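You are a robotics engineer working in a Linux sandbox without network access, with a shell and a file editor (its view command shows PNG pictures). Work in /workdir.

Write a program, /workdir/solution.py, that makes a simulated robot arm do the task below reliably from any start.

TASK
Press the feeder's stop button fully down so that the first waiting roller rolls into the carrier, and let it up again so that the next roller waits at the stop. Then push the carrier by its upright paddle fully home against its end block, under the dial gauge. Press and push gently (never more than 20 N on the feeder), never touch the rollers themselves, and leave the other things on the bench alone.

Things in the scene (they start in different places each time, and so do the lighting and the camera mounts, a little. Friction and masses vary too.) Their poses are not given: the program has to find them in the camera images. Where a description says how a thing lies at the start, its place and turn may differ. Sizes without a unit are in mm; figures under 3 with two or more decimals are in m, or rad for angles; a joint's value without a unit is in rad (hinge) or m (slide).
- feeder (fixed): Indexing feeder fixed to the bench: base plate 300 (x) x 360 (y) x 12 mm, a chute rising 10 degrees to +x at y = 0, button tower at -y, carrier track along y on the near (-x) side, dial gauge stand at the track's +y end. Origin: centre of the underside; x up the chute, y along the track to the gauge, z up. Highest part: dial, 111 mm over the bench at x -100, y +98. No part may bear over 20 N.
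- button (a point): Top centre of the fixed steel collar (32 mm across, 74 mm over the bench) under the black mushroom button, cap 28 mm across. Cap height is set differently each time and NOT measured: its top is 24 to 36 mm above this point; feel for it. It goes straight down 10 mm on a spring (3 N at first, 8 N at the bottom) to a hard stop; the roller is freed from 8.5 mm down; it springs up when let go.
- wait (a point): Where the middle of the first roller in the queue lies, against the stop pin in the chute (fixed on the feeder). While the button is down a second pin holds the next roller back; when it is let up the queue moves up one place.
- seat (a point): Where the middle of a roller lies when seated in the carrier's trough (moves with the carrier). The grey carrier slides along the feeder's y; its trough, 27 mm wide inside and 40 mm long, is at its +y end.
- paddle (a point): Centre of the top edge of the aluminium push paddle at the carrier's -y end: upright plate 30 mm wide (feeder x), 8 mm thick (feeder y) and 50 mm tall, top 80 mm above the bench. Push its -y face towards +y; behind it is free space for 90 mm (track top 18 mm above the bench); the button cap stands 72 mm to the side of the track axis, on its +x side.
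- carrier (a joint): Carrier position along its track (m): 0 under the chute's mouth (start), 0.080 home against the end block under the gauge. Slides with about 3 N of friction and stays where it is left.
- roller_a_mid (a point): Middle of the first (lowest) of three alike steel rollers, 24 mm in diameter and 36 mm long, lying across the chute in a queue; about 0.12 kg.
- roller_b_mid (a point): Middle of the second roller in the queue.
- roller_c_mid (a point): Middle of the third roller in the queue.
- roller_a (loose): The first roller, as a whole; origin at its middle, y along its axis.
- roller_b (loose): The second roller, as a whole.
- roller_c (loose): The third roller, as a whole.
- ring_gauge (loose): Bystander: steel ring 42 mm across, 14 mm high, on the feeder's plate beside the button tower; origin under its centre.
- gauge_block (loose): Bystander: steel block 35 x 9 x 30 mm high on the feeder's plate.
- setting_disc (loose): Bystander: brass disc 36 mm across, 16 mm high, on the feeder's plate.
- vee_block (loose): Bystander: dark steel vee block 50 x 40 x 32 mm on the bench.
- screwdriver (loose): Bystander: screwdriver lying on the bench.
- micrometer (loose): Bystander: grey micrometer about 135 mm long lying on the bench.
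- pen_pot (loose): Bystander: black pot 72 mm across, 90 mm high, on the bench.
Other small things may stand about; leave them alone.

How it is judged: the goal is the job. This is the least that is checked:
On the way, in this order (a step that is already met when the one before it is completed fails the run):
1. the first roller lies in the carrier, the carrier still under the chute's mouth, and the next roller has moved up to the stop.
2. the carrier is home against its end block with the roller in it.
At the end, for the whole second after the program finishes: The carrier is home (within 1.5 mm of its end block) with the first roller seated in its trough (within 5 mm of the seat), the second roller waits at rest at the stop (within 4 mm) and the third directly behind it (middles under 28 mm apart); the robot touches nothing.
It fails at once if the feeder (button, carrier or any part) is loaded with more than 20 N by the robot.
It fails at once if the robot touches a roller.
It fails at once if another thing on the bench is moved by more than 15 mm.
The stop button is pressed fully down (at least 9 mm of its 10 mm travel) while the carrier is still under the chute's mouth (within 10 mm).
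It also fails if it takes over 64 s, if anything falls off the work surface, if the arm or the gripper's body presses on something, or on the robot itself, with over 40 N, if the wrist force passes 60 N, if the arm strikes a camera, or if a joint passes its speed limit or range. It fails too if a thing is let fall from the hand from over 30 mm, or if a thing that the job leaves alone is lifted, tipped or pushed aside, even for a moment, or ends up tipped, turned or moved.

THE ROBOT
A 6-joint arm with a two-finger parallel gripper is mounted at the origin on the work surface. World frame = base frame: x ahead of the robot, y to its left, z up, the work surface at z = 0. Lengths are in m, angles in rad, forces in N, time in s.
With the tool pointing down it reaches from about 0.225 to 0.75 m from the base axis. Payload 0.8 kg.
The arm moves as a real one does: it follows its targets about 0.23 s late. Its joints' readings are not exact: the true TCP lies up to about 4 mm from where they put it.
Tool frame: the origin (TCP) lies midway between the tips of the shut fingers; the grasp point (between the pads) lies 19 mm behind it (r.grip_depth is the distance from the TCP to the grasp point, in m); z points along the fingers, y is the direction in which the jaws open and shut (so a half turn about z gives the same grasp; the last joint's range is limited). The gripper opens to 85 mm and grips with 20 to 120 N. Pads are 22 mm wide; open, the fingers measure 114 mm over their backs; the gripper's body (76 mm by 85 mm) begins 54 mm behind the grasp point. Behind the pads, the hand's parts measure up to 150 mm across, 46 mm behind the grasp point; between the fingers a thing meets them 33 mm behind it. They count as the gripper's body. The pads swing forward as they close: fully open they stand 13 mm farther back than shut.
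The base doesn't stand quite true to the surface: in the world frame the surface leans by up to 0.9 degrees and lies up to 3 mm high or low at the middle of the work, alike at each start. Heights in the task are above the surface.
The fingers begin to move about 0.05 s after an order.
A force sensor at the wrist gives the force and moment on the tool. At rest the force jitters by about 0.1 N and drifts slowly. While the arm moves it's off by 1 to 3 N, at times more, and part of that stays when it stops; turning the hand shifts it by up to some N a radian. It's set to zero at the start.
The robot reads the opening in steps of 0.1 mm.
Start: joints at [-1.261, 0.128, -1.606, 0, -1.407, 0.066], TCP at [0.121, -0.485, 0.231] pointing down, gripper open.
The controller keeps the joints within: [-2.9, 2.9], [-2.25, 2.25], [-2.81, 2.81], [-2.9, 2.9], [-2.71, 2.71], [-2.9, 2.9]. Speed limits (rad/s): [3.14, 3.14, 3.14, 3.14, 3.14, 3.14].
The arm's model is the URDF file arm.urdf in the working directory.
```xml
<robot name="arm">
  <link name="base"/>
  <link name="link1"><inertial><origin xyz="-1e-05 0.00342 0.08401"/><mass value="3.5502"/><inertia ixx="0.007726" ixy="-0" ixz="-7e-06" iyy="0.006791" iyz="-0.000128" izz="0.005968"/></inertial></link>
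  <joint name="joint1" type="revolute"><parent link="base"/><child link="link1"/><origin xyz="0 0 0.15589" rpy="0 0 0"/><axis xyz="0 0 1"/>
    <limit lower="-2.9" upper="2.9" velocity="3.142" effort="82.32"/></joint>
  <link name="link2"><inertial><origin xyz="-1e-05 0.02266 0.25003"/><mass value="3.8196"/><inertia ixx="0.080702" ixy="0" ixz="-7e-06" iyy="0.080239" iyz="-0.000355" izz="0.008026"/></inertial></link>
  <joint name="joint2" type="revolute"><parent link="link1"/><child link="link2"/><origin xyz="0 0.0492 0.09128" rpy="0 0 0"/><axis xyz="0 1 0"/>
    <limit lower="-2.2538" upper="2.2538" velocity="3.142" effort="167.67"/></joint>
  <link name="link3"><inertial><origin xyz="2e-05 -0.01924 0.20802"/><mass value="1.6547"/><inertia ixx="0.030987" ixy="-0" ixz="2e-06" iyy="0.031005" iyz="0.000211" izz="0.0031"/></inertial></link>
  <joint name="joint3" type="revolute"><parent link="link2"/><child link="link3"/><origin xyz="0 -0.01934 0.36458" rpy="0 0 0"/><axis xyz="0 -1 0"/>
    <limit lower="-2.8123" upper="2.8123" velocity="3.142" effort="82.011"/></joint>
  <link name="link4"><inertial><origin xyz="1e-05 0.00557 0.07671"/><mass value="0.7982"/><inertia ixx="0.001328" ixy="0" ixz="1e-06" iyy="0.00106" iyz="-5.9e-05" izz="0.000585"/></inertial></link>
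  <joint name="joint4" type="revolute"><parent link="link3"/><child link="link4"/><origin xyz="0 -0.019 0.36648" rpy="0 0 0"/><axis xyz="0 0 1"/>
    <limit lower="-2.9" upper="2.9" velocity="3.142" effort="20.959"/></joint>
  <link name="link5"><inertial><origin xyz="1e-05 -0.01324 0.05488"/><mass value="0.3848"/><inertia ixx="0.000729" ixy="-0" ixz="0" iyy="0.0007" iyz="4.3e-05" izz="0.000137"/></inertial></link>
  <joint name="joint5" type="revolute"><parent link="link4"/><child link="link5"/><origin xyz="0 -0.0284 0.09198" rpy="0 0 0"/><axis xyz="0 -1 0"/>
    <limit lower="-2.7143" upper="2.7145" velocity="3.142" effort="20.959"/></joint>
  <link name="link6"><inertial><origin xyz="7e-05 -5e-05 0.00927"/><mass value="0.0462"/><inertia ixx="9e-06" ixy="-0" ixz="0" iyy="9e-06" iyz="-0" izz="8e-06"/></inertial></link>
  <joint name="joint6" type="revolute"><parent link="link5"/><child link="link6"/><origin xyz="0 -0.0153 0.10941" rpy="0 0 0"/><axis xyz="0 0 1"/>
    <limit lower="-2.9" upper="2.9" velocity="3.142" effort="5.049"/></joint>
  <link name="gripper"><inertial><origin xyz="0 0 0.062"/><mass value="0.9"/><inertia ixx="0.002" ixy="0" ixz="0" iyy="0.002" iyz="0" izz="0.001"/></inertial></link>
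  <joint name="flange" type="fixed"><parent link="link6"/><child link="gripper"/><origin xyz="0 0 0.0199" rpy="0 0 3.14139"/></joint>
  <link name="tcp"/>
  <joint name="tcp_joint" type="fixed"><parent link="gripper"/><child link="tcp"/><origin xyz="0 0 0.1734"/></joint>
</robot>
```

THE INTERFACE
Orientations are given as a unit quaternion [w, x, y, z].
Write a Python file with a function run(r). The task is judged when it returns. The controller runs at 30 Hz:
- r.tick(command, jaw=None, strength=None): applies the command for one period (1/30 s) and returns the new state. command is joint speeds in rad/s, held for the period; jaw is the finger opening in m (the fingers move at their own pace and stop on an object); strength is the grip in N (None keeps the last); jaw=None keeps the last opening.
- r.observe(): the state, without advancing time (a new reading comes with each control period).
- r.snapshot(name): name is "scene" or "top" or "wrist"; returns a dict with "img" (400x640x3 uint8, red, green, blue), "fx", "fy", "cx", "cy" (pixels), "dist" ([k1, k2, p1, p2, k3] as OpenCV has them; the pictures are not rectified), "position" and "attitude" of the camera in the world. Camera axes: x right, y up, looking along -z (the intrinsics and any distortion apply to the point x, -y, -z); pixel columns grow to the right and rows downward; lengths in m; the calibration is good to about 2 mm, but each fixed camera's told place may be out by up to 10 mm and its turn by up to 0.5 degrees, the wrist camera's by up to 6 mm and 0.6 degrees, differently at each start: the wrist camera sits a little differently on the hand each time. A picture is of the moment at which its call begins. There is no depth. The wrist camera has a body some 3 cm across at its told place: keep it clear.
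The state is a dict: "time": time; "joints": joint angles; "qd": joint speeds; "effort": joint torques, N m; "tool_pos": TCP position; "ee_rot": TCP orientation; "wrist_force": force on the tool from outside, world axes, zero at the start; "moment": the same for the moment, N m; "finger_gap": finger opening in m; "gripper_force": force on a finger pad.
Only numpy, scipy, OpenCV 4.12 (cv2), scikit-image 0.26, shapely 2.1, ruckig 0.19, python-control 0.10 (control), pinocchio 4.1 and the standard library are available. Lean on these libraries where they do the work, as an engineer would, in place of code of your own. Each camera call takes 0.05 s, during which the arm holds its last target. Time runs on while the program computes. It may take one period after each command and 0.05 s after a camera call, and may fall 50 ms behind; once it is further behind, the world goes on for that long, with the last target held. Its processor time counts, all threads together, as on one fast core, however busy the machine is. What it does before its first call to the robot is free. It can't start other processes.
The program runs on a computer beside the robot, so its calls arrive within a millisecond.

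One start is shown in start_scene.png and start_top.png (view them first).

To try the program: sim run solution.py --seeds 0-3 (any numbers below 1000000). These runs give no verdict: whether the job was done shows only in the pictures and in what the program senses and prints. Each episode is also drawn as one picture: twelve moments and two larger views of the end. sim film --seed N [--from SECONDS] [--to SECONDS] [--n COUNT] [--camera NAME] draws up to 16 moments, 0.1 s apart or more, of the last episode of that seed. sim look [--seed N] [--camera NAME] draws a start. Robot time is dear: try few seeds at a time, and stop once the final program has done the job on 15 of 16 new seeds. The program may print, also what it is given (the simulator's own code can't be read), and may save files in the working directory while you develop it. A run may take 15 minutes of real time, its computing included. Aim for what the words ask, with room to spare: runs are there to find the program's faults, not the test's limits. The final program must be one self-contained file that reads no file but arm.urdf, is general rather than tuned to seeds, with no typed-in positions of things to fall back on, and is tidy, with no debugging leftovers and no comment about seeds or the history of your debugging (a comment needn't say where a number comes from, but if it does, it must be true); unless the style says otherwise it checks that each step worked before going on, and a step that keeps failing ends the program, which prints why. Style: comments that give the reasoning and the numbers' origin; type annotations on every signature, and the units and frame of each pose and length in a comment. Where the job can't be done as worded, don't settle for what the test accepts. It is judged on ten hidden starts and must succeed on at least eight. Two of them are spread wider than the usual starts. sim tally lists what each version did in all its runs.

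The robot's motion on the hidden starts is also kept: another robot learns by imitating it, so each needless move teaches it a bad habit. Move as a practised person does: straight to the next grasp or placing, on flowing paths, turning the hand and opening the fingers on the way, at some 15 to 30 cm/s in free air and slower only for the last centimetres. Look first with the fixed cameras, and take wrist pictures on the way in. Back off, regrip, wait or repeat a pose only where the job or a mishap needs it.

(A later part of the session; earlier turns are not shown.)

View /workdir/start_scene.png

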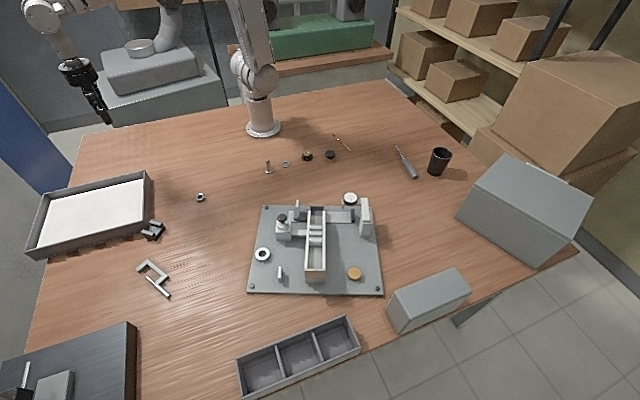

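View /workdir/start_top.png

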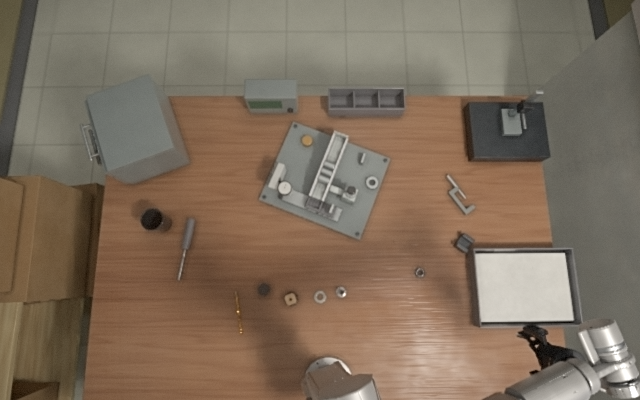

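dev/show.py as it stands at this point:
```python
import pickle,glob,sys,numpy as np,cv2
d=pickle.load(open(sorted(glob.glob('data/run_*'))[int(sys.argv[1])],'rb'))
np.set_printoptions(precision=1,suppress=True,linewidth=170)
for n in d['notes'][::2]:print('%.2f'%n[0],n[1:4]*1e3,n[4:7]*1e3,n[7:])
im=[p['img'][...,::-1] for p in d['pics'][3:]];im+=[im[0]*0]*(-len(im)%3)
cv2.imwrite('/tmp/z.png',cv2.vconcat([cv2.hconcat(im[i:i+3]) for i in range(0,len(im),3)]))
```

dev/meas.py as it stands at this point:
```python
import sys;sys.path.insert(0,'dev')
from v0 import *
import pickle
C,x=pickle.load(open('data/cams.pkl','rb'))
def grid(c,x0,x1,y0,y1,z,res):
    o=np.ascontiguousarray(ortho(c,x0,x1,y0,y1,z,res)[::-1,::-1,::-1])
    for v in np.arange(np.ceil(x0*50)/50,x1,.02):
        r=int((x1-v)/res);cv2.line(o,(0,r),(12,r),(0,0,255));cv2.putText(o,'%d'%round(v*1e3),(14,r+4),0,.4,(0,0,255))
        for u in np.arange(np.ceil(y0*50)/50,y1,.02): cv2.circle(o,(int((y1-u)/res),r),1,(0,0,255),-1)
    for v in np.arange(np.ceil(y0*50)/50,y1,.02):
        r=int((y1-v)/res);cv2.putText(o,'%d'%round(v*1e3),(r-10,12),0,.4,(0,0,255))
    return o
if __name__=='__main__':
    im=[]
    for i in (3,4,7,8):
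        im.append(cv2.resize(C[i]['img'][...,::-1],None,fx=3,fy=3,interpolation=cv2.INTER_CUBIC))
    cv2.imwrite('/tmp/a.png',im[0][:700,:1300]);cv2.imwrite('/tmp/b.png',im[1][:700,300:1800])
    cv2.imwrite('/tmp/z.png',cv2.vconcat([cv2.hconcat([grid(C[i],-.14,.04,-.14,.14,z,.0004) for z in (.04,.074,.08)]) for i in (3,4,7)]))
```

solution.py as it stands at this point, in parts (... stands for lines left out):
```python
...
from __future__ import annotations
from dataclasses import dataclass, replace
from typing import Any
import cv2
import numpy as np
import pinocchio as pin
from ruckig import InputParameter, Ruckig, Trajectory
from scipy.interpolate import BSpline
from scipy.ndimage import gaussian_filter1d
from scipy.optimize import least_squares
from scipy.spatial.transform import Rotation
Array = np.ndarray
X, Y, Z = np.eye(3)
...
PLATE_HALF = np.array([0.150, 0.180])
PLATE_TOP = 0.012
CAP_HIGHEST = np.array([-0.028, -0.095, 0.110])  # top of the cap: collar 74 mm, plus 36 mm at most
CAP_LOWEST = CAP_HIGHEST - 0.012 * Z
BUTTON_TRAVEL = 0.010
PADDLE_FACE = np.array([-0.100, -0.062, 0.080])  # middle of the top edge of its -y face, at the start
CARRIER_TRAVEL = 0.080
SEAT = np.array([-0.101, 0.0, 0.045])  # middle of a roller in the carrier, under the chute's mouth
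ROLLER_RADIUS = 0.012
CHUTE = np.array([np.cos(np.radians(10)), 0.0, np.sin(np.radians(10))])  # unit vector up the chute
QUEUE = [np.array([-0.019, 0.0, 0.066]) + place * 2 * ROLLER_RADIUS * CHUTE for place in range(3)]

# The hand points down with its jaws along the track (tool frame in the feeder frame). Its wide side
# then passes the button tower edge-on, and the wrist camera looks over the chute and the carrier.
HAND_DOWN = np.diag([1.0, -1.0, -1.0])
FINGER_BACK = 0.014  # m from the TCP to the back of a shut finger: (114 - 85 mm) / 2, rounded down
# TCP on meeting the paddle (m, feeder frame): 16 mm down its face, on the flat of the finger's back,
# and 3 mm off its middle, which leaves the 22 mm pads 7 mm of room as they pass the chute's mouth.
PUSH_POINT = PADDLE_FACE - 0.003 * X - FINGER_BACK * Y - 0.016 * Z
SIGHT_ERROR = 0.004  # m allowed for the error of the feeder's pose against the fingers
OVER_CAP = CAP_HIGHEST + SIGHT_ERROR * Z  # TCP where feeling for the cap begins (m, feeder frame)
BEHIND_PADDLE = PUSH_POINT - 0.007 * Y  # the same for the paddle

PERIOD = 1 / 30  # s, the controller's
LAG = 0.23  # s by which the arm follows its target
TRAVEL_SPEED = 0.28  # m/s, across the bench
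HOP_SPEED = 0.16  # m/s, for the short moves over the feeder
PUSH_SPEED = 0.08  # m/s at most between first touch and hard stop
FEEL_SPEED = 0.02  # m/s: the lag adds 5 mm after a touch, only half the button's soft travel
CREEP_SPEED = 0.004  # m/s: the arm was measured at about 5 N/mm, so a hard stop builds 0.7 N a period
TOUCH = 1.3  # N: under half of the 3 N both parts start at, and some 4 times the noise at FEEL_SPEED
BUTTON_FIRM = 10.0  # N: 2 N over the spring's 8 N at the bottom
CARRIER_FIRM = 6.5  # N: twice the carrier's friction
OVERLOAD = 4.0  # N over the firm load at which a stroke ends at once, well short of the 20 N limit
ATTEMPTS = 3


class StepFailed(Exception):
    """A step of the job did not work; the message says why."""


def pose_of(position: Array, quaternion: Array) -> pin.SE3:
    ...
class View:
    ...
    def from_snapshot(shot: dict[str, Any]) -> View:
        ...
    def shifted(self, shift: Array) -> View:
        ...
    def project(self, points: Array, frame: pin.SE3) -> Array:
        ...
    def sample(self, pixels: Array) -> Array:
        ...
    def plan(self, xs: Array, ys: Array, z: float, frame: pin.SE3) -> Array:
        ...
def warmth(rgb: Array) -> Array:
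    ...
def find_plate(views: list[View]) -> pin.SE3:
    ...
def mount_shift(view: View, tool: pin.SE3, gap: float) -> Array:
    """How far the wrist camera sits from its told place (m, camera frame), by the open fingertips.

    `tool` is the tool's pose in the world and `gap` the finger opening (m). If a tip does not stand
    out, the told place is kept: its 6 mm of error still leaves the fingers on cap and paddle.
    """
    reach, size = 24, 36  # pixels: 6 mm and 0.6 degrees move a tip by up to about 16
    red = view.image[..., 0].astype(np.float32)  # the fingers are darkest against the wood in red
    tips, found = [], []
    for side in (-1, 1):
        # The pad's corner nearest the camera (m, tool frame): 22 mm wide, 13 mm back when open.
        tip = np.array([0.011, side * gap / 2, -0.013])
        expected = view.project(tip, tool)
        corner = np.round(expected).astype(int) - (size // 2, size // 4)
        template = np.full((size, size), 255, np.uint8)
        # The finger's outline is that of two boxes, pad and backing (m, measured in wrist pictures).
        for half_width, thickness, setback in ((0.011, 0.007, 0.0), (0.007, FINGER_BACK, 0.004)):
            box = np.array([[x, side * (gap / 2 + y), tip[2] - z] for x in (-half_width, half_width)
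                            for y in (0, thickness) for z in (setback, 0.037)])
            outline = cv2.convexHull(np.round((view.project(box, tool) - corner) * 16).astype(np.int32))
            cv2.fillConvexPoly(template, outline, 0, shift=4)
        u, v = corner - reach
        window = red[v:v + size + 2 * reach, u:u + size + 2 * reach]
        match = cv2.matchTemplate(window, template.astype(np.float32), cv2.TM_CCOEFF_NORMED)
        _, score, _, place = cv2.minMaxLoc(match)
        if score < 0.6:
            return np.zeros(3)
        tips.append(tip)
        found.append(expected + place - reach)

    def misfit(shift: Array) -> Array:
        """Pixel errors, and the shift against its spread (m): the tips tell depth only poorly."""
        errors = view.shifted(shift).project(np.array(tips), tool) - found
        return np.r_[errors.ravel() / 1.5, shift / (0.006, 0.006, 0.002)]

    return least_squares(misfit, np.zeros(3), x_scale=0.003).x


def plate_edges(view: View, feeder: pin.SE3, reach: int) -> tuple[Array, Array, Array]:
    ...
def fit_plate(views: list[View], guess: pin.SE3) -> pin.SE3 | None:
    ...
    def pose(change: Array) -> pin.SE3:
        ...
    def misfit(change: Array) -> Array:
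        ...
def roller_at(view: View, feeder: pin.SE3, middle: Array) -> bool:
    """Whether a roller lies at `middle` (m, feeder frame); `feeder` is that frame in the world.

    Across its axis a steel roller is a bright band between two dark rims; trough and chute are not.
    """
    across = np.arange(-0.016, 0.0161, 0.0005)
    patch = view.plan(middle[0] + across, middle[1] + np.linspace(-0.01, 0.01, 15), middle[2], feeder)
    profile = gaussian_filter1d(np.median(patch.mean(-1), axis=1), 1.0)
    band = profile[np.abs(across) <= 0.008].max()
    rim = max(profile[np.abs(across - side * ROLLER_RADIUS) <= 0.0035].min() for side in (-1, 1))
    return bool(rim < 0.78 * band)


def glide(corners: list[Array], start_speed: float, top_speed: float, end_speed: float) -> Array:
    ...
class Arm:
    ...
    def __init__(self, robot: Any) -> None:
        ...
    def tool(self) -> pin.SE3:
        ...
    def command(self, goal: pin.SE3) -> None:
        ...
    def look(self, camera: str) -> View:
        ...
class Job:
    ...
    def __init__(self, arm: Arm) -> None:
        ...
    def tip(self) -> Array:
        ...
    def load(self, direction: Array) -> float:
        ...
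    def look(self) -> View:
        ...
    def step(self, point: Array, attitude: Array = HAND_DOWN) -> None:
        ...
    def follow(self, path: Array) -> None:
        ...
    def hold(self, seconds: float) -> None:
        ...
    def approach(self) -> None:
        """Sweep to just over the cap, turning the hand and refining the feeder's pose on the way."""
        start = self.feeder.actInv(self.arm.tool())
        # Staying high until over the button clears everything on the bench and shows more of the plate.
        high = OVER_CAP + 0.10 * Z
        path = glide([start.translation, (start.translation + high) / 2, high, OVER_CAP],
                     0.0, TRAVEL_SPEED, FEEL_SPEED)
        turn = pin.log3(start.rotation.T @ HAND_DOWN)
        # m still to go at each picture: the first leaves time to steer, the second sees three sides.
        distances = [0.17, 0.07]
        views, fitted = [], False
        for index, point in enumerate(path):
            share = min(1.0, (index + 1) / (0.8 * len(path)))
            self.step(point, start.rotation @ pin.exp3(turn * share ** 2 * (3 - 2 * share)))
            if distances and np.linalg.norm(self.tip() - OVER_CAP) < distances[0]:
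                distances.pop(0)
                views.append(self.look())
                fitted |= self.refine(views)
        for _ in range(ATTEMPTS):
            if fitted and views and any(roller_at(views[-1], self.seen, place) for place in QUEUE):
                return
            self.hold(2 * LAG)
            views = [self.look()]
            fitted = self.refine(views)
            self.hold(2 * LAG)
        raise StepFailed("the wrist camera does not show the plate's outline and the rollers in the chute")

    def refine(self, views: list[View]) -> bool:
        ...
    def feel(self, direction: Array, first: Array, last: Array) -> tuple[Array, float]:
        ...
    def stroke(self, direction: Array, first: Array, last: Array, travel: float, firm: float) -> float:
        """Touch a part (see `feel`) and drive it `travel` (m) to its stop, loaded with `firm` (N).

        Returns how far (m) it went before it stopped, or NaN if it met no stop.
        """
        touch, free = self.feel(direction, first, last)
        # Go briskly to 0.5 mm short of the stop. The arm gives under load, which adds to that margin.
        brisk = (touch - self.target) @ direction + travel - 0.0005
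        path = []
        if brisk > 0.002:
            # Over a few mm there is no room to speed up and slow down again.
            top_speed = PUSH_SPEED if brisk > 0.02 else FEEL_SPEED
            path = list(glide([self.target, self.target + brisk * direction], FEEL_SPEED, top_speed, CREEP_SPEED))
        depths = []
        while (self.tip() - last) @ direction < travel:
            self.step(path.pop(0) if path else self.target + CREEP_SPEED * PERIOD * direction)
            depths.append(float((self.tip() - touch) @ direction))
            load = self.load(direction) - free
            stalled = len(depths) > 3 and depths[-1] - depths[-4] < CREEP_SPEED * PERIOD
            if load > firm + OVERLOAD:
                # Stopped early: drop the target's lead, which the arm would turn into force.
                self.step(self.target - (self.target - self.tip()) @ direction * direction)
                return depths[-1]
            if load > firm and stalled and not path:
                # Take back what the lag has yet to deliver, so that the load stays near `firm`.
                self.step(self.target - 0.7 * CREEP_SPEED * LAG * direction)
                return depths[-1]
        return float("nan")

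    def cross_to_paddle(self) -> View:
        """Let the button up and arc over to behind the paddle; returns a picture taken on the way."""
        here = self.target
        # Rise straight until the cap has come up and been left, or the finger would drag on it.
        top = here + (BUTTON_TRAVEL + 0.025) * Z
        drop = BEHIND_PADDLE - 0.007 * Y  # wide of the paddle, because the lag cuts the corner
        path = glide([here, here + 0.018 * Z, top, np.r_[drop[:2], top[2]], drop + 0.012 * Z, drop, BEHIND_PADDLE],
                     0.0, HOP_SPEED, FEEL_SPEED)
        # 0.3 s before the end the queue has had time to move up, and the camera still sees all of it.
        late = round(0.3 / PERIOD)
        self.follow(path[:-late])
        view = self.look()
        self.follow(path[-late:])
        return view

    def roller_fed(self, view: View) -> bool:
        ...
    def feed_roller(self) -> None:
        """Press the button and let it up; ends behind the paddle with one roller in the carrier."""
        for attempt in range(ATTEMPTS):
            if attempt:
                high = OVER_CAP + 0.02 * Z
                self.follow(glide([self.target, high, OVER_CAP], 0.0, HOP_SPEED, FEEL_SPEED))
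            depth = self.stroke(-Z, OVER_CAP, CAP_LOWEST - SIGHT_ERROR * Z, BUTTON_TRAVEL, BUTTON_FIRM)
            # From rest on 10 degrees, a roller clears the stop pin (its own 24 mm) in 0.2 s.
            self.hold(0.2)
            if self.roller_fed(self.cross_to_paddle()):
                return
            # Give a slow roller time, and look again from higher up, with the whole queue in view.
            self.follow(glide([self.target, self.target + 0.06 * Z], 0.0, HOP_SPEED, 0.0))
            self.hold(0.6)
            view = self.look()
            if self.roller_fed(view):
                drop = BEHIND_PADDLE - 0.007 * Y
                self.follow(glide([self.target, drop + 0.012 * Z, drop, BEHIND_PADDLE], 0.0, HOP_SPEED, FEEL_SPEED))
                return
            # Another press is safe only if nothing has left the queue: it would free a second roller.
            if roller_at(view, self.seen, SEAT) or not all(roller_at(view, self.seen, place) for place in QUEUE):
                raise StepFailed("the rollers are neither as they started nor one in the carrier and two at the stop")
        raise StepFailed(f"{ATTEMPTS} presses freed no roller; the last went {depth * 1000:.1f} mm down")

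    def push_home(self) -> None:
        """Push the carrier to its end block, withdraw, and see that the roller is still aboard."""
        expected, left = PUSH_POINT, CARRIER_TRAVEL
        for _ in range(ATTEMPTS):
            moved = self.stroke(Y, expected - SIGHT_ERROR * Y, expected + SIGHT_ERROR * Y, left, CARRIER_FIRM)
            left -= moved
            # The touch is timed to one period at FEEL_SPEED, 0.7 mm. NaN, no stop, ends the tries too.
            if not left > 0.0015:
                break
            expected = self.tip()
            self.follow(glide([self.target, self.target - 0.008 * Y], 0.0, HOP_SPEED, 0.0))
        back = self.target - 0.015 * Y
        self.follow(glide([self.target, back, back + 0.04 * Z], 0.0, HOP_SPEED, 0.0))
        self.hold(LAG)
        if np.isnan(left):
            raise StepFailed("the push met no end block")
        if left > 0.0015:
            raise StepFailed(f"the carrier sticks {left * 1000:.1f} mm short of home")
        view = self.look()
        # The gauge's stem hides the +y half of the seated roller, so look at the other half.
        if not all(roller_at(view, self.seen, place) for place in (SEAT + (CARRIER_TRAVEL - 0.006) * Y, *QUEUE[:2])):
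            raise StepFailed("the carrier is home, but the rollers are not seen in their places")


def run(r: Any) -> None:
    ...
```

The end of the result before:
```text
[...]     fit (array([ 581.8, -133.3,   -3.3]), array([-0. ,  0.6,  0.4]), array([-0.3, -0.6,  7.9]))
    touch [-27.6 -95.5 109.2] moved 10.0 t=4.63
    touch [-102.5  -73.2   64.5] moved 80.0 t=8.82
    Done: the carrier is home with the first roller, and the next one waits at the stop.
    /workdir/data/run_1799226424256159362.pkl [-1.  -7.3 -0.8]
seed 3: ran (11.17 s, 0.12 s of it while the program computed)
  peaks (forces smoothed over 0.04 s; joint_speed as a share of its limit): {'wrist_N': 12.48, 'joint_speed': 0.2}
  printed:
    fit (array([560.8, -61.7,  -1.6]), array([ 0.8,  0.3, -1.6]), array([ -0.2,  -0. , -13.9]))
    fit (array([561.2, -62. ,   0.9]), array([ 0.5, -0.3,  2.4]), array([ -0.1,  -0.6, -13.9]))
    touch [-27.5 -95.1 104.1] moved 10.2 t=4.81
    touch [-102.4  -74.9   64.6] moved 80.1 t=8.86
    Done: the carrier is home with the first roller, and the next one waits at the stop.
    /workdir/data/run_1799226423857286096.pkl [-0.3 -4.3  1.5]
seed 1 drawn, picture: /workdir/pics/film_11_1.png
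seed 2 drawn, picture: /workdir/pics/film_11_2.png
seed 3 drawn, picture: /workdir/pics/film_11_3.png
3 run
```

```bash
cd /workdir; cat > dev/ana.py <<'E'
import sys;sys.path.insert(0,'.')
from solution import *
import pickle,glob
def score(view,feeder,middle):
    across = np.arange(-0.016, 0.0161, 0.0005)
    patch = view.plan(middle[0] + across, middle[1] + np.linspace(-0.01, 0.01, 15), middle[2], feeder)
    profile = gaussian_filter1d(np.median(patch.mean(-1), axis=1), 1.0)
    band = profile[np.abs(across) <= 0.008].max()
    return max(profile[np.abs(across - side * ROLLER_RADIUS) <= 0.0035].min() for side in (-1, 1))/band
np.set_printoptions(precision=2,suppress=True,linewidth=170)
ims=[];plots=[]
for f in sorted(glob.glob('data/run_*'))[-int(sys.argv[1]):]:
    d=pickle.load(open(f,'rb'));F=pin.SE3(d['seen']);V=[View.from_snapshot(p).shifted(d['mount']) for p in d['pics'][3:]]
    print(f[-10:-4],'pre',np.array([score(V[1],F,m) for m in (SEAT,*QUEUE)]),'hop',np.array([score(V[2],F,m) for m in (SEAT,*QUEUE)]),'end',np.array([score(V[-1],F,m) for m in (SEAT+.074*Y,*QUEUE)]))
    ims.append(cv2.hconcat([cv2.resize(v.image[:300,:480,::-1],(400,250)) for v in (V[0],V[1],V[2],V[-1])]))
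    n=d['notes'];t=n[:,0];im=np.full((250,1600,3),255,'u1');sp=np.r_[0,np.linalg.norm(np.diff(np.array([l['tool_pos'] for l in d['log']]),axis=0),axis=1)/np.diff(t)]
    for k in range(0,26,5):cv2.line(im,(0,200-k*8),(1600,200-k*8),(220,220,220))
    z=n[(t>t[np.argmax(n[:,3]<.125)])][:5,7:].mean(0)
    for y,c in((sp*600,(0,0,0)),((n[:,9]-z[2])*8,(255,0,0)),(-(n[:,8]-z[1])*8,(0,160,0)),((n[:,7]-z[0])*8,(0,0,255))):cv2.polylines(im,[np.c_[t*130,200-y].astype('i4')],False,c)
    plots.append(im)
cv2.imwrite('/tmp/z.png',cv2.vconcat(ims));cv2.imwrite('/tmp/a.png',cv2.vconcat(plots))
E
python dev/ana.py 3; python - <<'E'
import pickle,glob,numpy as np
np.set_printoptions(precision=1,suppress=True,linewidth=170)
d=pickle.load(open(sorted(glob.glob('/workdir/data/run_*'))[1],'rb'))
for n in d['notes'][::2]:
    if 2.6<n[0]<7.2:print('%.2f'%n[0],n[1:4]*1e3,n[4:7]*1e3,n[7:])
E
```

View /tmp/z.png

View /tmp/a.png

```text
286096 pre [1.02 0.34 0.29 0.29] hop [0.33 0.37 0.41 1.  ] end [0.23 0.34 0.67 0.71]
364531 pre [1.14 0.56 0.37 0.44] hop [0.19 0.51 0.43 0.89] end [0.16 0.63 0.54 0.59]
159362 pre [0.98 0.42 0.29 0.36] hop [0.32 0.41 0.39 1.  ] end [0.19 0.47 0.62 0.69]
2.64 [-159.  -213.   201.8] [-114.6 -172.5  190.2] [4.3 7.6 0.9]
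2.71 [-145.3 -200.7  198.8] [-101.  -160.4  185.7] [3.2 5.8 0.8]
2.77 [-131.7 -188.5  195.5] [ -87.7 -148.4  180.5] [2.5 7.9 1.7]
2.89 [-111.3 -163.2  189.4] [ -74.5 -136.7  174.4] [3.2 9.2 0.3]
2.96 [-102.1 -150.9  186. ] [ -61.8 -125.2  167.1] [1.2 7.9 0.3]
3.02 [ -91.4 -140.8  181.9] [ -50.2 -114.9  158.5] [2.9 7.  0.3]
3.09 [ -79.4 -131.7  176.4] [ -40.9 -106.6  149.1] [ 2.8  8.2 -1.2]
3.16 [ -67.4 -122.9  169.3] [ -34.4 -100.7  139.5] [4.  7.1 0.4]
3.27 [ -49.2 -109.9  154.3] [-30.5 -97.3 130.5] [ 4.6  8.7 -1. ]
3.34 [ -42.3 -104.4  146.1] [-28.8 -95.7 123.2] [ 2.6  8.4 -1. ]
3.41 [ -37.2 -100.6  139. ] [-28.2 -95.1 118.2] [4.1 7.8 0.4]
3.48 [-33.5 -98.2 132.4] [-28.  -95.  115.5] [ 3.9  8.4 -0.1]
3.54 [-30.8 -96.7 127. ] [-28. -95. 114.] [ 2.4  8.3 -1.1]
3.61 [-29.1 -96.  122.8] [-28.  -95.  112.7] [ 3.4  8.3 -0.9]
3.67 [-28.3 -95.7 119.5] [-28.  -95.  111.3] [ 2.8  8.2 -0.5]
3.74 [-28.  -95.5 116.9] [-28. -95. 110.] [ 3.7  8.3 -0.1]
3.81 [-27.7 -95.4 114.8] [-28.  -95.  108.7] [ 3.   8.3 -0.1]
3.88 [-27.6 -95.4 113.1] [-28.  -95.  107.3] [ 3.   8.6 -0.3]
3.94 [-27.5 -95.3 111.4] [-28. -95. 106.] [ 2.8  8.  -0.6]
4.01 [-27.5 -95.3 110. ] [-28.  -95.  104.7] [2.2 8.5 1.7]
4.08 [-27.5 -95.3 108.8] [-28.  -95.  103.4] [2.  8.1 2.6]
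4.14 [-27.4 -95.4 107.4] [-28.  -95.  102.1] [2.1 8.1 3.6]
4.21 [-27.4 -95.4 106. ] [-28.  -95.  100.9] [1.8 7.3 3.9]
4.28 [-27.4 -95.4 104.7] [-28.  -95.  100.5] [1.7 7.5 4.5]
4.34 [-27.4 -95.4 103.5] [-28.  -95.  100.2] [1.1 7.1 5.9]
4.41 [-27.4 -95.4 102.7] [-28. -95. 100.] [0.7 7.5 6.3]
4.47 [-27.4 -95.4 102.1] [-28.  -95.   99.7] [0.6 7.  6.9]
4.54 [-27.4 -95.4 101.7] [-28.  -95.   99.4] [0.4 7.2 7. ]
4.61 [-27.4 -95.4 101.4] [-28.  -95.   99.2] [0.4 7.1 7.2]
4.67 [-27.4 -95.4 101.1] [-28.  -95.   98.9] [0.1 6.8 7.2]
4.74 [-27.4 -95.4 100.9] [-28.  -95.   98.6] [0.5 7.  7.5]
4.81 [-27.3 -95.4 100.6] [-28.  -95.   98.4] [0.2 7.4 7.8]
4.88 [-27.3 -95.5 100.4] [-28.  -95.   98.1] [-0.   7.1  9.6]
4.94 [-27.3 -95.5 100.4] [-28.  -95.   97.8] [-0.3  7.3 10.4]
5.01 [-27.3 -95.5 100.3] [-28.  -95.   98.5] [-1.2  7.3 11.3]
5.08 [-27.3 -95.5 100.3] [-28.  -95.   98.5] [-1.1  7.3 11.5]
5.14 [-27.2 -95.5 100.3] [-28.  -95.   98.5] [-1.1  7.1 11.5]
5.21 [-27.2 -95.5 100.3] [-28.  -95.   98.5] [-1.1  7.1 11.5]
5.28 [-27.3 -95.5 100.3] [-28.  -95.   99.2] [-0.9  7.2 11.7]
5.34 [-27.2 -95.5 100.3] [-28.  -95.  101.7] [-1.1  7.2 11.4]
5.41 [-27.3 -95.5 100.3] [-28.1 -95.  106.8] [-1.   7.1 11.1]
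5.47 [-27.4 -95.4 100.8] [-28.6 -95.  114.6] [1.8 7.8 6.9]
5.54 [-27.5 -95.4 103.2] [-32.  -94.7 123.7] [4.3 7.6 5.8]
5.61 [-27.7 -95.3 108. ] [-40.9 -94.1 129.4] [6.3 8.6 2.2]
5.67 [-30.2 -95.  114.2] [-51.4 -93.4 131.5] [4.1 8.3 0.1]
5.74 [-35.4 -94.6 120.4] [-62.2 -92.7 131.9] [3.4 8.8 0. ]
5.81 [-42.2 -94.1 125.3] [-72.9 -92.  130.8] [ 2.9  7.9 -0. ]
5.88 [-50.8 -93.5 128.3] [-83.2 -91.3 127.9] [3.4 8.1 0.4]
5.94 [-60.8 -92.9 129.4] [-92.3 -90.7 122.3] [2.7 8.2 0. ]
6.01 [-70.5 -92.2 128.7] [-98.5 -90.3 113.6] [2.8 8.2 0.9]
6.08 [-79.6 -91.5 125.8] [-101.6  -90.1  103.3] [3.2 7.1 1.7]
6.14 [-87.4 -91.  120.4] [-102.8  -90.    92.6] [3.2 8.8 0.9]
6.21 [-93.2 -90.6 112.9] [-103.   -90.    82.2] [2.6 8.7 1.1]
6.33 [-99.1 -90.2  98. ] [-103.   -89.8   73.2] [ 2.2  8.1 -0.9]
6.39 [-100.6  -90.1   90.5] [-103.   -88.5   66.9] [2.6 8.9 0.3]
6.46 [-101.2  -89.8   83.2] [-103.   -85.7   64.4] [ 3.1  7.9 -0.5]
6.53 [-101.7  -89.    76.4] [-103.   -83.7   64. ] [ 3.4  7.5 -0.2]
6.59 [-102.3  -87.6   71.3] [-103.   -82.3   64. ] [ 2.9  8.  -0.5]
6.66 [-102.5  -85.9   68.2] [-103.  -81.   64.] [ 2.7  7.8 -0.2]
6.72 [-102.4  -84.2   66.6] [-103.   -79.7   64. ] [2.8 7.5 0.5]
6.79 [-102.3  -82.7   65.8] [-103.   -78.3   64. ] [ 3.   8.1 -0.3]
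6.86 [-102.2  -81.2   65.4] [-103.  -77.   64.] [ 3.5  8.7 -0. ]
6.92 [-102.2  -79.8   65.1] [-103.   -75.7   64. ] [ 2.9  8.4 -0. ]
6.99 [-102.3  -78.5   64.9] [-103.   -74.3   64. ] [3.4 8.  0.1]
7.06 [-102.3  -77.2   64.7] [-103.  -73.   64.] [ 3.3  7.8 -0.1]
7.12 [-102.4  -75.9   64.6] [-103.   -71.7   64. ] [2.9 8.4 0.6]
7.19 [-102.4  -74.6   64.4] [-103.   -70.3   64. ] [ 2.7  8.3 -0.1]
```

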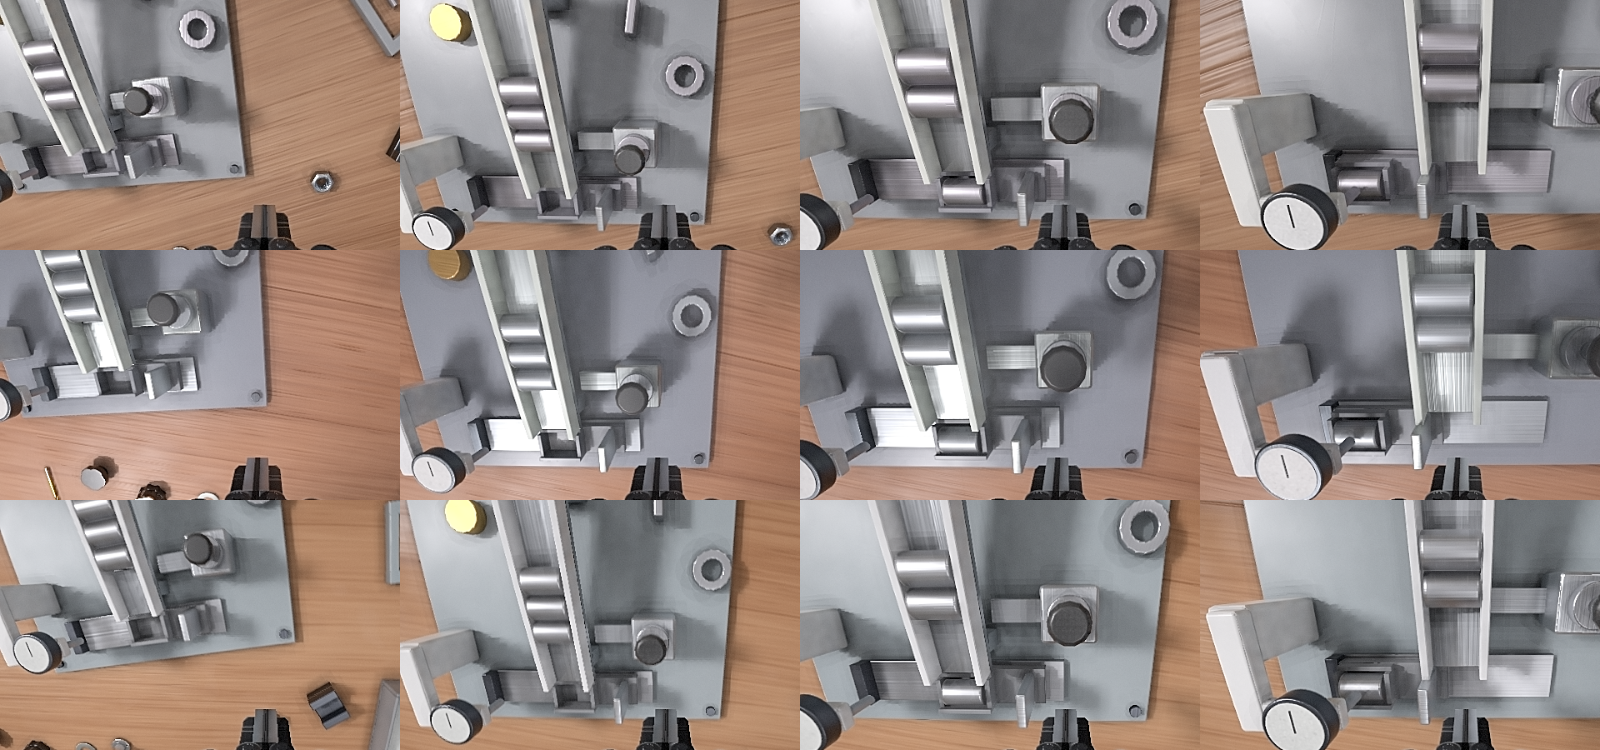

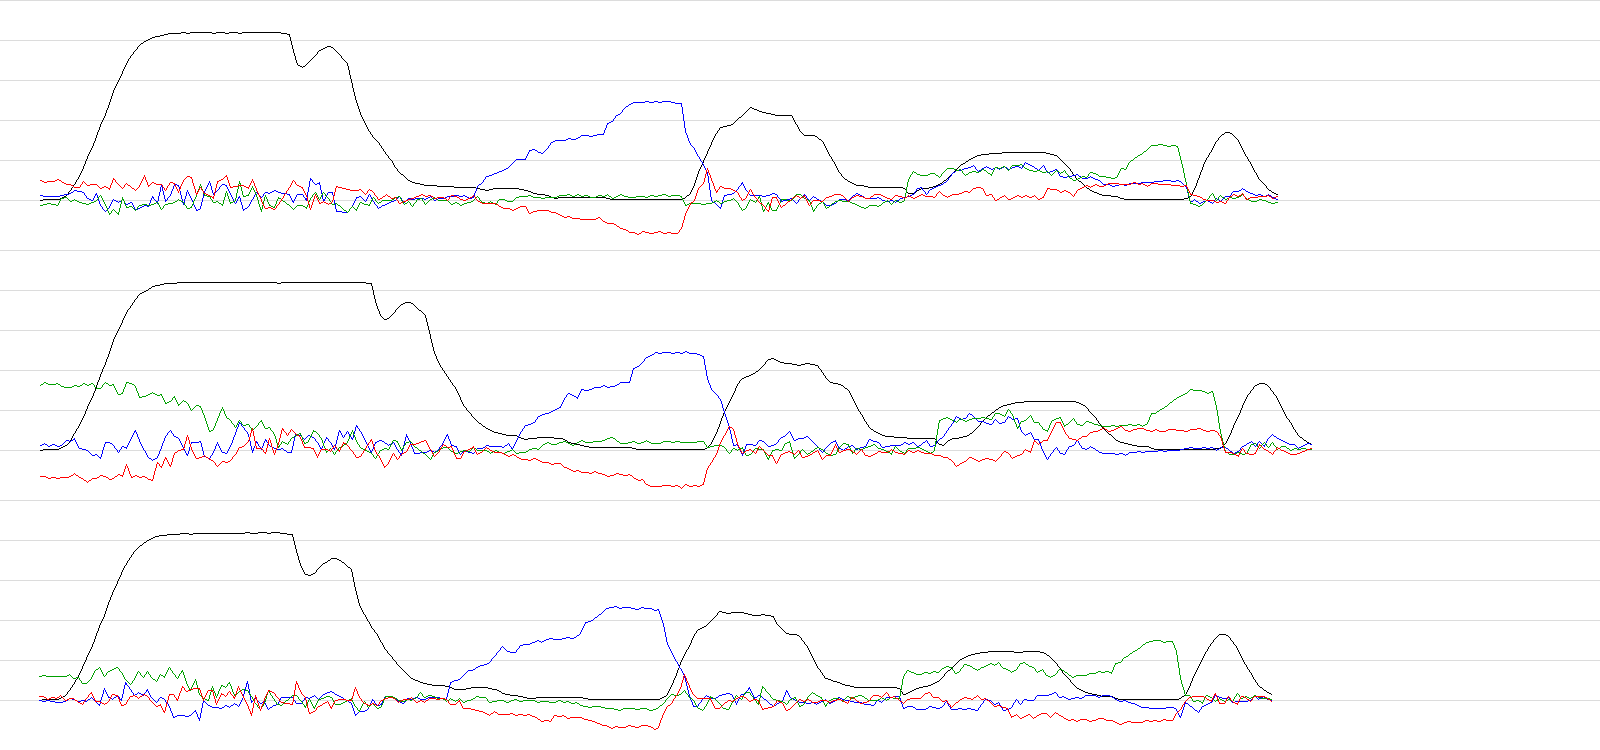

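```bash
cd /workdir; python - <<'E'
s=open('solution.py').read()
def rep(a,b):
    global s
    assert s.count(a)==1,a
    s=s.replace(a,b)
rep("FINGER_BACK = 0.014  # m from the TCP to the back of a shut finger: (114 - 85 mm) / 2, rounded down","FINGER_BACK = 0.013  # m from the TCP to the back of a shut finger, measured by touching the paddle")
rep("(0.007, FINGER_BACK, 0.004)","(0.007, 0.014, 0.004)")
rep("SIGHT_ERROR = 0.004  # m allowed for the error of the feeder's pose against the fingers","SIGHT_ERROR = 0.005  # m allowed for the error of the feeder's pose against the fingers")
rep("""BEHIND_PADDLE = PUSH_POINT - 0.007 * Y  # the same for the paddle
""","""BEHIND_PADDLE = PUSH_POINT - 0.007 * Y  # the same for the paddle
DROP = BEHIND_PADDLE - 0.007 * Y  # the fingers come down wide of that, because the lag cuts corners
LOOKOUT = np.array([-0.085, -0.090, 0.135])  # TCP from which the wrist camera sees carrier and queue
""")
rep("""    profile = gaussian_filter1d(np.median""","""    if not patch.any(-1).all():  # partly outside the picture, whose border would pass for a rim
        return False
    profile = gaussian_filter1d(np.median""")
rep("    return bool(rim < 0.78 * band)","    return bool(rim < 0.8 * band)  # measured: mostly under 0.6 with a roller, 0.9 or more without")
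rep("if fitted and views and any(roller_at(views[-1], self.seen, place) for place in QUEUE):","# Rollers where the pose says they are show that it is the feeder, the right way round.\n            if fitted and any(roller_at(views[-1], self.seen, place) for place in QUEUE):")
rep("""        drop = BEHIND_PADDLE - 0.007 * Y  # wide of the paddle, because the lag cuts the corner
        path = glide([here, here + 0.018 * Z, top, np.r_[drop[:2], top[2]], drop + 0.012 * Z, drop, BEHIND_PADDLE],
""","""        path = glide([here, here + 0.022 * Z, top, np.r_[DROP[:2], top[2]], DROP + 0.012 * Z, DROP, BEHIND_PADDLE],
""")
rep("""            self.follow(glide([self.target, self.target + 0.06 * Z], 0.0, HOP_SPEED, 0.0))
""","""            above = np.r_[DROP[:2], LOOKOUT[2]]
            self.follow(glide([self.target, above, LOOKOUT], 0.0, HOP_SPEED, 0.0))
""")
rep("""                drop = BEHIND_PADDLE - 0.007 * Y
                self.follow(glide([self.target, drop + 0.012 * Z, drop, BEHIND_PADDLE], 0.0, HOP_SPEED, FEEL_SPEED))
""","""                self.follow(glide([LOOKOUT, above, DROP + 0.012 * Z, DROP, BEHIND_PADDLE], 0.0, HOP_SPEED, FEEL_SPEED))
""")
rep("while (self.tip() - last) @ direction < travel:","while (self.tip() - last) @ direction < travel + SIGHT_ERROR:")
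rep("""        for _ in range(ATTEMPTS):
            moved = self.stroke(Y, expected - SIGHT_ERROR * Y, expected + SIGHT_ERROR * Y, left, CARRIER_FIRM)
            left -= moved
            # The touch is timed to one period at FEEL_SPEED, 0.7 mm. NaN, no stop, ends the tries too.
            if not left > 0.0015:
                break
            expected = self.tip()
            self.follow(glide([self.target, self.target - 0.008 * Y], 0.0, HOP_SPEED, 0.0))
""","""        for attempt in range(ATTEMPTS):
            if attempt:  # it stuck on the way: unload it and push again
                expected = self.tip()
                self.follow(glide([self.target, self.target - 0.012 * Y], 0.0, HOP_SPEED, 0.0))
                self.hold(2 * LAG)
            left -= self.stroke(Y, expected - SIGHT_ERROR * Y, expected + SIGHT_ERROR * Y, left, CARRIER_FIRM)
            if np.isnan(left) or left < HOME_TOLERANCE:
                break
""")
rep("if left > 0.0015:","if left >= HOME_TOLERANCE:")
rep("ATTEMPTS = 3\n","HOME_TOLERANCE = 0.0015  # m, the task's; the touch is timed to one period at FEEL_SPEED, 0.7 mm\nATTEMPTS = 3\n")
rep("""        view = self.look()
        # The gauge's stem hides the +y half of the seated roller, so look at the other half.
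        if not all(roller_at(view, self.seen, place) for place in (SEAT + (CARRIER_TRAVEL - 0.006) * Y, *QUEUE[:2])):
            raise StepFailed("the carrier is home, but the rollers are not seen in their places")
""","""        # The gauge's stem hides part of the seated roller's +y half, so look 6 mm to the other side.
        if not roller_at(self.look(), self.seen, SEAT + (CARRIER_TRAVEL - 0.006) * Y):
            raise StepFailed("the carrier is home, but no roller is seen in it")
""")
open('solution.py','w').write(s)
E
cat > dev/fault.py <<'E'

# injected faults: no mount correction, both in-motion fits lost, short first press, push cut short, first fed-check missed
_n=dict(fit=0,z=0,y=0,fed=0)
def mount_shift(*a): return np.zeros(3)
_fit2=fit_plate
def fit_plate(v,g):
    _n['fit']+=1
    return None if _n['fit']<=2 else _fit2(v,g)
_st2=Job.stroke
def _k2(self,d,first,last,travel,firm):
    k='z' if d[2] else 'y'; _n[k]+=1
    if _n[k]==1:
        t,_=self.feel(d,first,last)
        if k=='y': self.follow(glide([self.target,self.target+.03*Y],.02,.08,0))
        self.hold(.4); return float((self.tip()-t)@d)
    return _st2(self,d,first,last,travel,firm)
Job.stroke=_k2
_rf=Job.roller_fed
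def _r2(self,v):
    _n['fed']+=1; o=_rf(self,v); print('fed',o); return o and _n['fed']!=3
Job.roller_fed=_r2
E
cat solution.py dev/rec.py dev/fault.py > dev/_run.py; sim run dev/_run.py --seeds 1
```

```text
seed 1: ran (22.1 s, 0.12 s of it while the program computed)
  peaks (forces smoothed over 0.04 s; joint_speed as a share of its limit): {'wrist_N': 11.78, 'joint_speed': 0.23}
  printed:
    fit (array([540.9, 163.4,   0.7]), array([ 4.9, -8.6,  0.7]), array([-0.6, -0.5, 12.1]))
    touch [-27.5 -95.  107.7] fed False
    fed False
    touch [-27.2 -95.  107.5] moved 10.1 t=11.25
    fed True
    fed True
    touch [-102.2  -79.3   65.3] touch [-102.5  -44.    64.5] moved 45.0 t=19.78
    Done: the carrier is home with the first roller, and the next one waits at the stop.
    /workdir/data/run_1799226509407757157.pkl [0. 0. 0.]
seed 1 drawn, picture: /workdir/pics/film_12_1.png
1 run
```

View /workdir/pics/film_12_1.png

```bash
cd /workdir; cat solution.py dev/rec.py > dev/_run.py; sim run dev/_run.py --seeds 100-107 | grep -v drawn; python dev/ana.py 8
```

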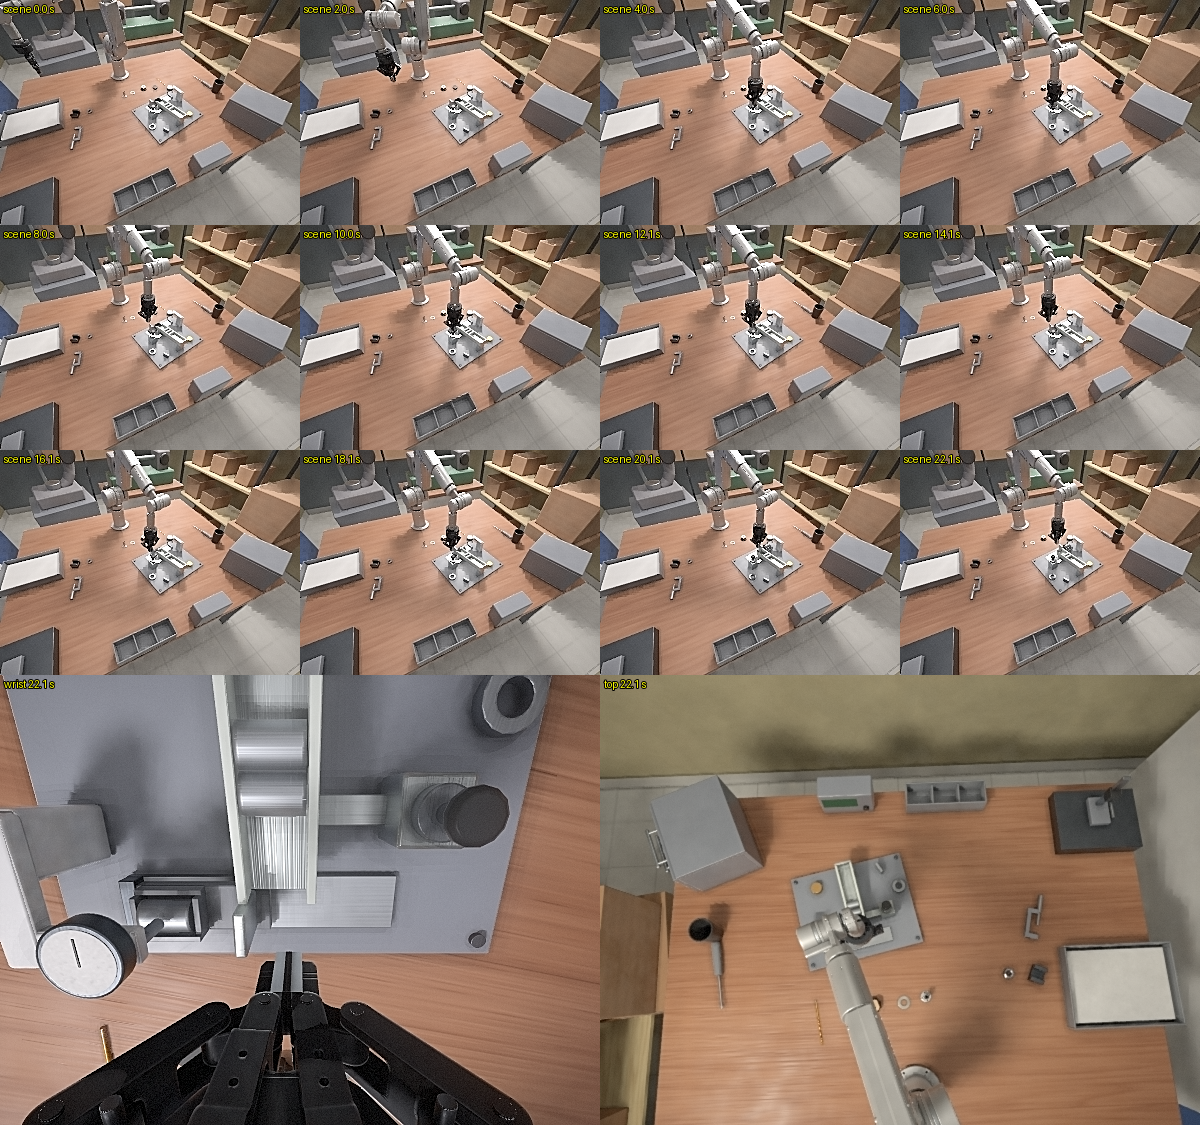

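```text
seed 100: ran (10.87 s, 0.12 s of it while the program computed)
  peaks (forces smoothed over 0.04 s; joint_speed as a share of its limit): {'wrist_N': 12.0, 'joint_speed': 0.19}
  printed:
    fit (array([ 551.6, -107.2,   -4. ]), array([ 9.6,  2.8, -4. ]), array([ -0.2,   0. , -16. ]))
    fit (array([ 551.6, -107.6,   -2.3]), array([ 0. , -0.4,  1.6]), array([ -0.3,  -0.9, -16.1]))
    touch [-27.5 -95.2 106.5] moved 10.1 t=4.51
    touch [-102.3  -75.6   64.7] moved 80.4 t=8.56
    Done: the carrier is home with the first roller, and the next one waits at the stop.
    /workdir/data/run_1799226534727967157.pkl [ 0.2 -7.9 -0.3]
seed 101: ran (13.49 s, 0.12 s of it while the program computed)
  peaks (forces smoothed over 0.04 s; joint_speed as a share of its limit): {'wrist_N': 12.59, 'joint_speed': 0.2}
  printed:
    fit (array([559.5, -77.9,  -3.5]), array([ 5.5, -3.9, -3.5]), array([ -0.2,  -0.1, -24.4]))
    fit (array([559.9, -78.4,  -1.1]), array([ 0.5, -0.5,  2.4]), array([ -0.2,  -0.8, -24.4]))
    touch [-27.5 -95.1 106.5] moved 10.1 t=4.64
    touch [-103.   -74.4   64.2] moved 80.4 t=11.18
    Done: the carrier is home with the first roller, and the next one waits at the stop.
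    /workdir/data/run_1799226536038683695.pkl [-0.8 -8.6  0.7]
seed 102: ran (11.28 s, 0.13 s of it while the program computed)
  peaks (forces smoothed over 0.04 s; joint_speed as a share of its limit): {'wrist_N': 12.13, 'joint_speed': 0.18}
  printed:
    fit (array([ 636.9, -118.8,   -5. ]), array([-1.1, -8.8, -5. ]), array([-0.3,  0. , -6.2]))
    fit (array([ 637.2, -118.5,   -2.8]), array([0.3, 0.3, 2.3]), array([-0.4, -0.7, -6.2]))
    touch [-27.5 -95.4 109.5] moved 9.9 t=4.78
    touch [-102.6  -73.4   64.2] moved 80.0 t=8.97
    Done: the carrier is home with the first roller, and the next one waits at the stop.
    /workdir/data/run_1799226533392690662.pkl [ 0.8  0.3 -2.3]
seed 103: ran (12.32 s, 0.13 s of it while the program computed)
  peaks (forces smoothed over 0.04 s; joint_speed as a share of its limit): {'wrist_N': 11.96, 'joint_speed': 0.22}
  printed:
    fit (array([595.3, 206.7,  -4.4]), array([ 17.3, -13.3,  -4.4]), array([-0.2, -0.2, 35.2]))
    fit (array([594.8, 207.9,  -3.1]), array([-0.4,  1.2,  1.2]), array([-0.7, -0.3, 35.4]))
    touch [-27.6 -95.4 106.7] moved 10.0 t=5.75
    touch [-102.5  -74.    64.4] moved 80.2 t=10.00
    Done: the carrier is home with the first roller, and the next one waits at the stop.
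    /workdir/data/run_1799226535278680881.pkl [-2.7 -5.4 -0.4]
seed 104: ran (11.2 s, 0.12 s of it while the program computed)
  peaks (forces smoothed over 0.04 s; joint_speed as a share of its limit): {'wrist_N': 12.29, 'joint_speed': 0.21}
  printed:
    fit (array([557.7,  32.8,  -6.1]), array([ 9.7, -7.2, -6.1]), array([-0.5, -0.2, -3.6]))
    fit (array([558.5,  32.7,  -2.4]), array([ 0.8, -0.2,  3.7]), array([-0.4, -0.8, -3.6]))
    touch [-27.5 -95.2 106.6] moved 9.7 t=4.80
    touch [-102.4  -74.    64.6] moved 80.2 t=8.88
    Done: the carrier is home with the first roller, and the next one waits at the stop.
    /workdir/data/run_1799226552248268189.pkl [ 1.2 -8.9 -0.3]
seed 105: ran (9.57 s, 0.12 s of it while the program computed)
  peaks (forces smoothed over 0.04 s; joint_speed as a share of its limit): {'wrist_N': 12.13, 'joint_speed': 0.19}
  printed:
    fit (array([636.3, -13.5,  -1.6]), array([ -1.7, -11.5,  -1.6]), array([-0.1, -0. ,  6.5]))
    fit (array([636.4, -13.6,  -1. ]), array([ 0.1, -0.1,  0.6]), array([-0.1, -0.8,  6.5]))
    touch [-27.5 -95.3 107.3] moved 10.0 t=5.13
    Stopped: the rollers are neither as they started nor one in the carrier and two at the stop.
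    /workdir/data/run_1799226553133869012.pkl [-5.1 -2.8  0.5]
seed 106: ran (11.12 s, 0.11 s of it while the program computed)
  peaks (forces smoothed over 0.04 s; joint_speed as a share of its limit): {'wrist_N': 12.68, 'joint_speed': 0.2}
  printed:
    fit (array([555.6, -63.9,  -0.8]), array([ 7.6, -1.9, -0.8]), array([ -0.1,   0.1, -14.1]))
    fit (array([555.7, -64. ,   1.1]), array([ 0.1, -0. ,  1.9]), array([  0. ,  -0.7, -14.1]))
    touch [-27.5 -95.2 101.2] moved 9.7 t=4.83
    touch [-102.3  -74.7   64.6] moved 80.2 t=8.81
    Done: the carrier is home with the first roller, and the next one waits at the stop.
    /workdir/data/run_1799226553543222295.pkl [-0.5 -3.5  1. ]
seed 107: ran (11.23 s, 0.12 s of it while the program computed)
  peaks (forces smoothed over 0.04 s; joint_speed as a share of its limit): {'wrist_N': 12.05, 'joint_speed': 0.2}
  printed:
    fit (array([568.1, -12.9,  -2.8]), array([-3.9,  7.1, -2.8]), array([-0.2, -0.2,  3.7]))
    fit (array([568.3, -13.1,  -1.2]), array([ 0.2, -0.3,  1.5]), array([-0.2, -1. ,  3.7]))
    touch [-27.5 -95.3 106.6] moved 10.0 t=4.83
    touch [-102.6  -75.1   64.2] moved 80.3 t=8.92
    Done: the carrier is home with the first roller, and the next one waits at the stop.
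    /workdir/data/run_1799226554353061984.pkl [-1.5 -2.1 -0.9]
8 run
690662 pre [1.01 0.6  0.37 0.66] hop [0.45 0.59 0.73 0.72] end [0.44 0.34 0.63 0.66]
967157 pre [1.05 0.74 0.45 0.47] hop [0.49 0.62 0.48 0.91] end [0.31 0.68 0.52 0.63]
680881 pre [1.   0.52 0.46 0.45] hop [0.47 0.55 0.43 0.86] end [0.26 0.7  0.69 0.65]
683695 pre [0.93 0.75 0.42 0.69] hop [0.33 0.51 0.66 0.97] end [0.31 0.66 0.66 0.73]
268189 pre [0.94 0.77 0.53 0.76] hop [0.41 0.67 0.69 0.98] end [0.39 0.68 0.71 0.65]
869012 pre [0.83 0.38 0.31 0.58] hop [0.31 0.42 0.59 0.77] end [0.93 0.38 0.59 0.99]
222295 pre [1.   0.59 0.44 0.49] hop [0.51 0.44 0.46 0.98] end [0.53 0.56 0.61 0.61]
061984 pre [1.13 0.63 0.44 0.48] hop [0.31 0.62 0.46 0.6 ] end [0.32 0.53 0.51 0.77]
```

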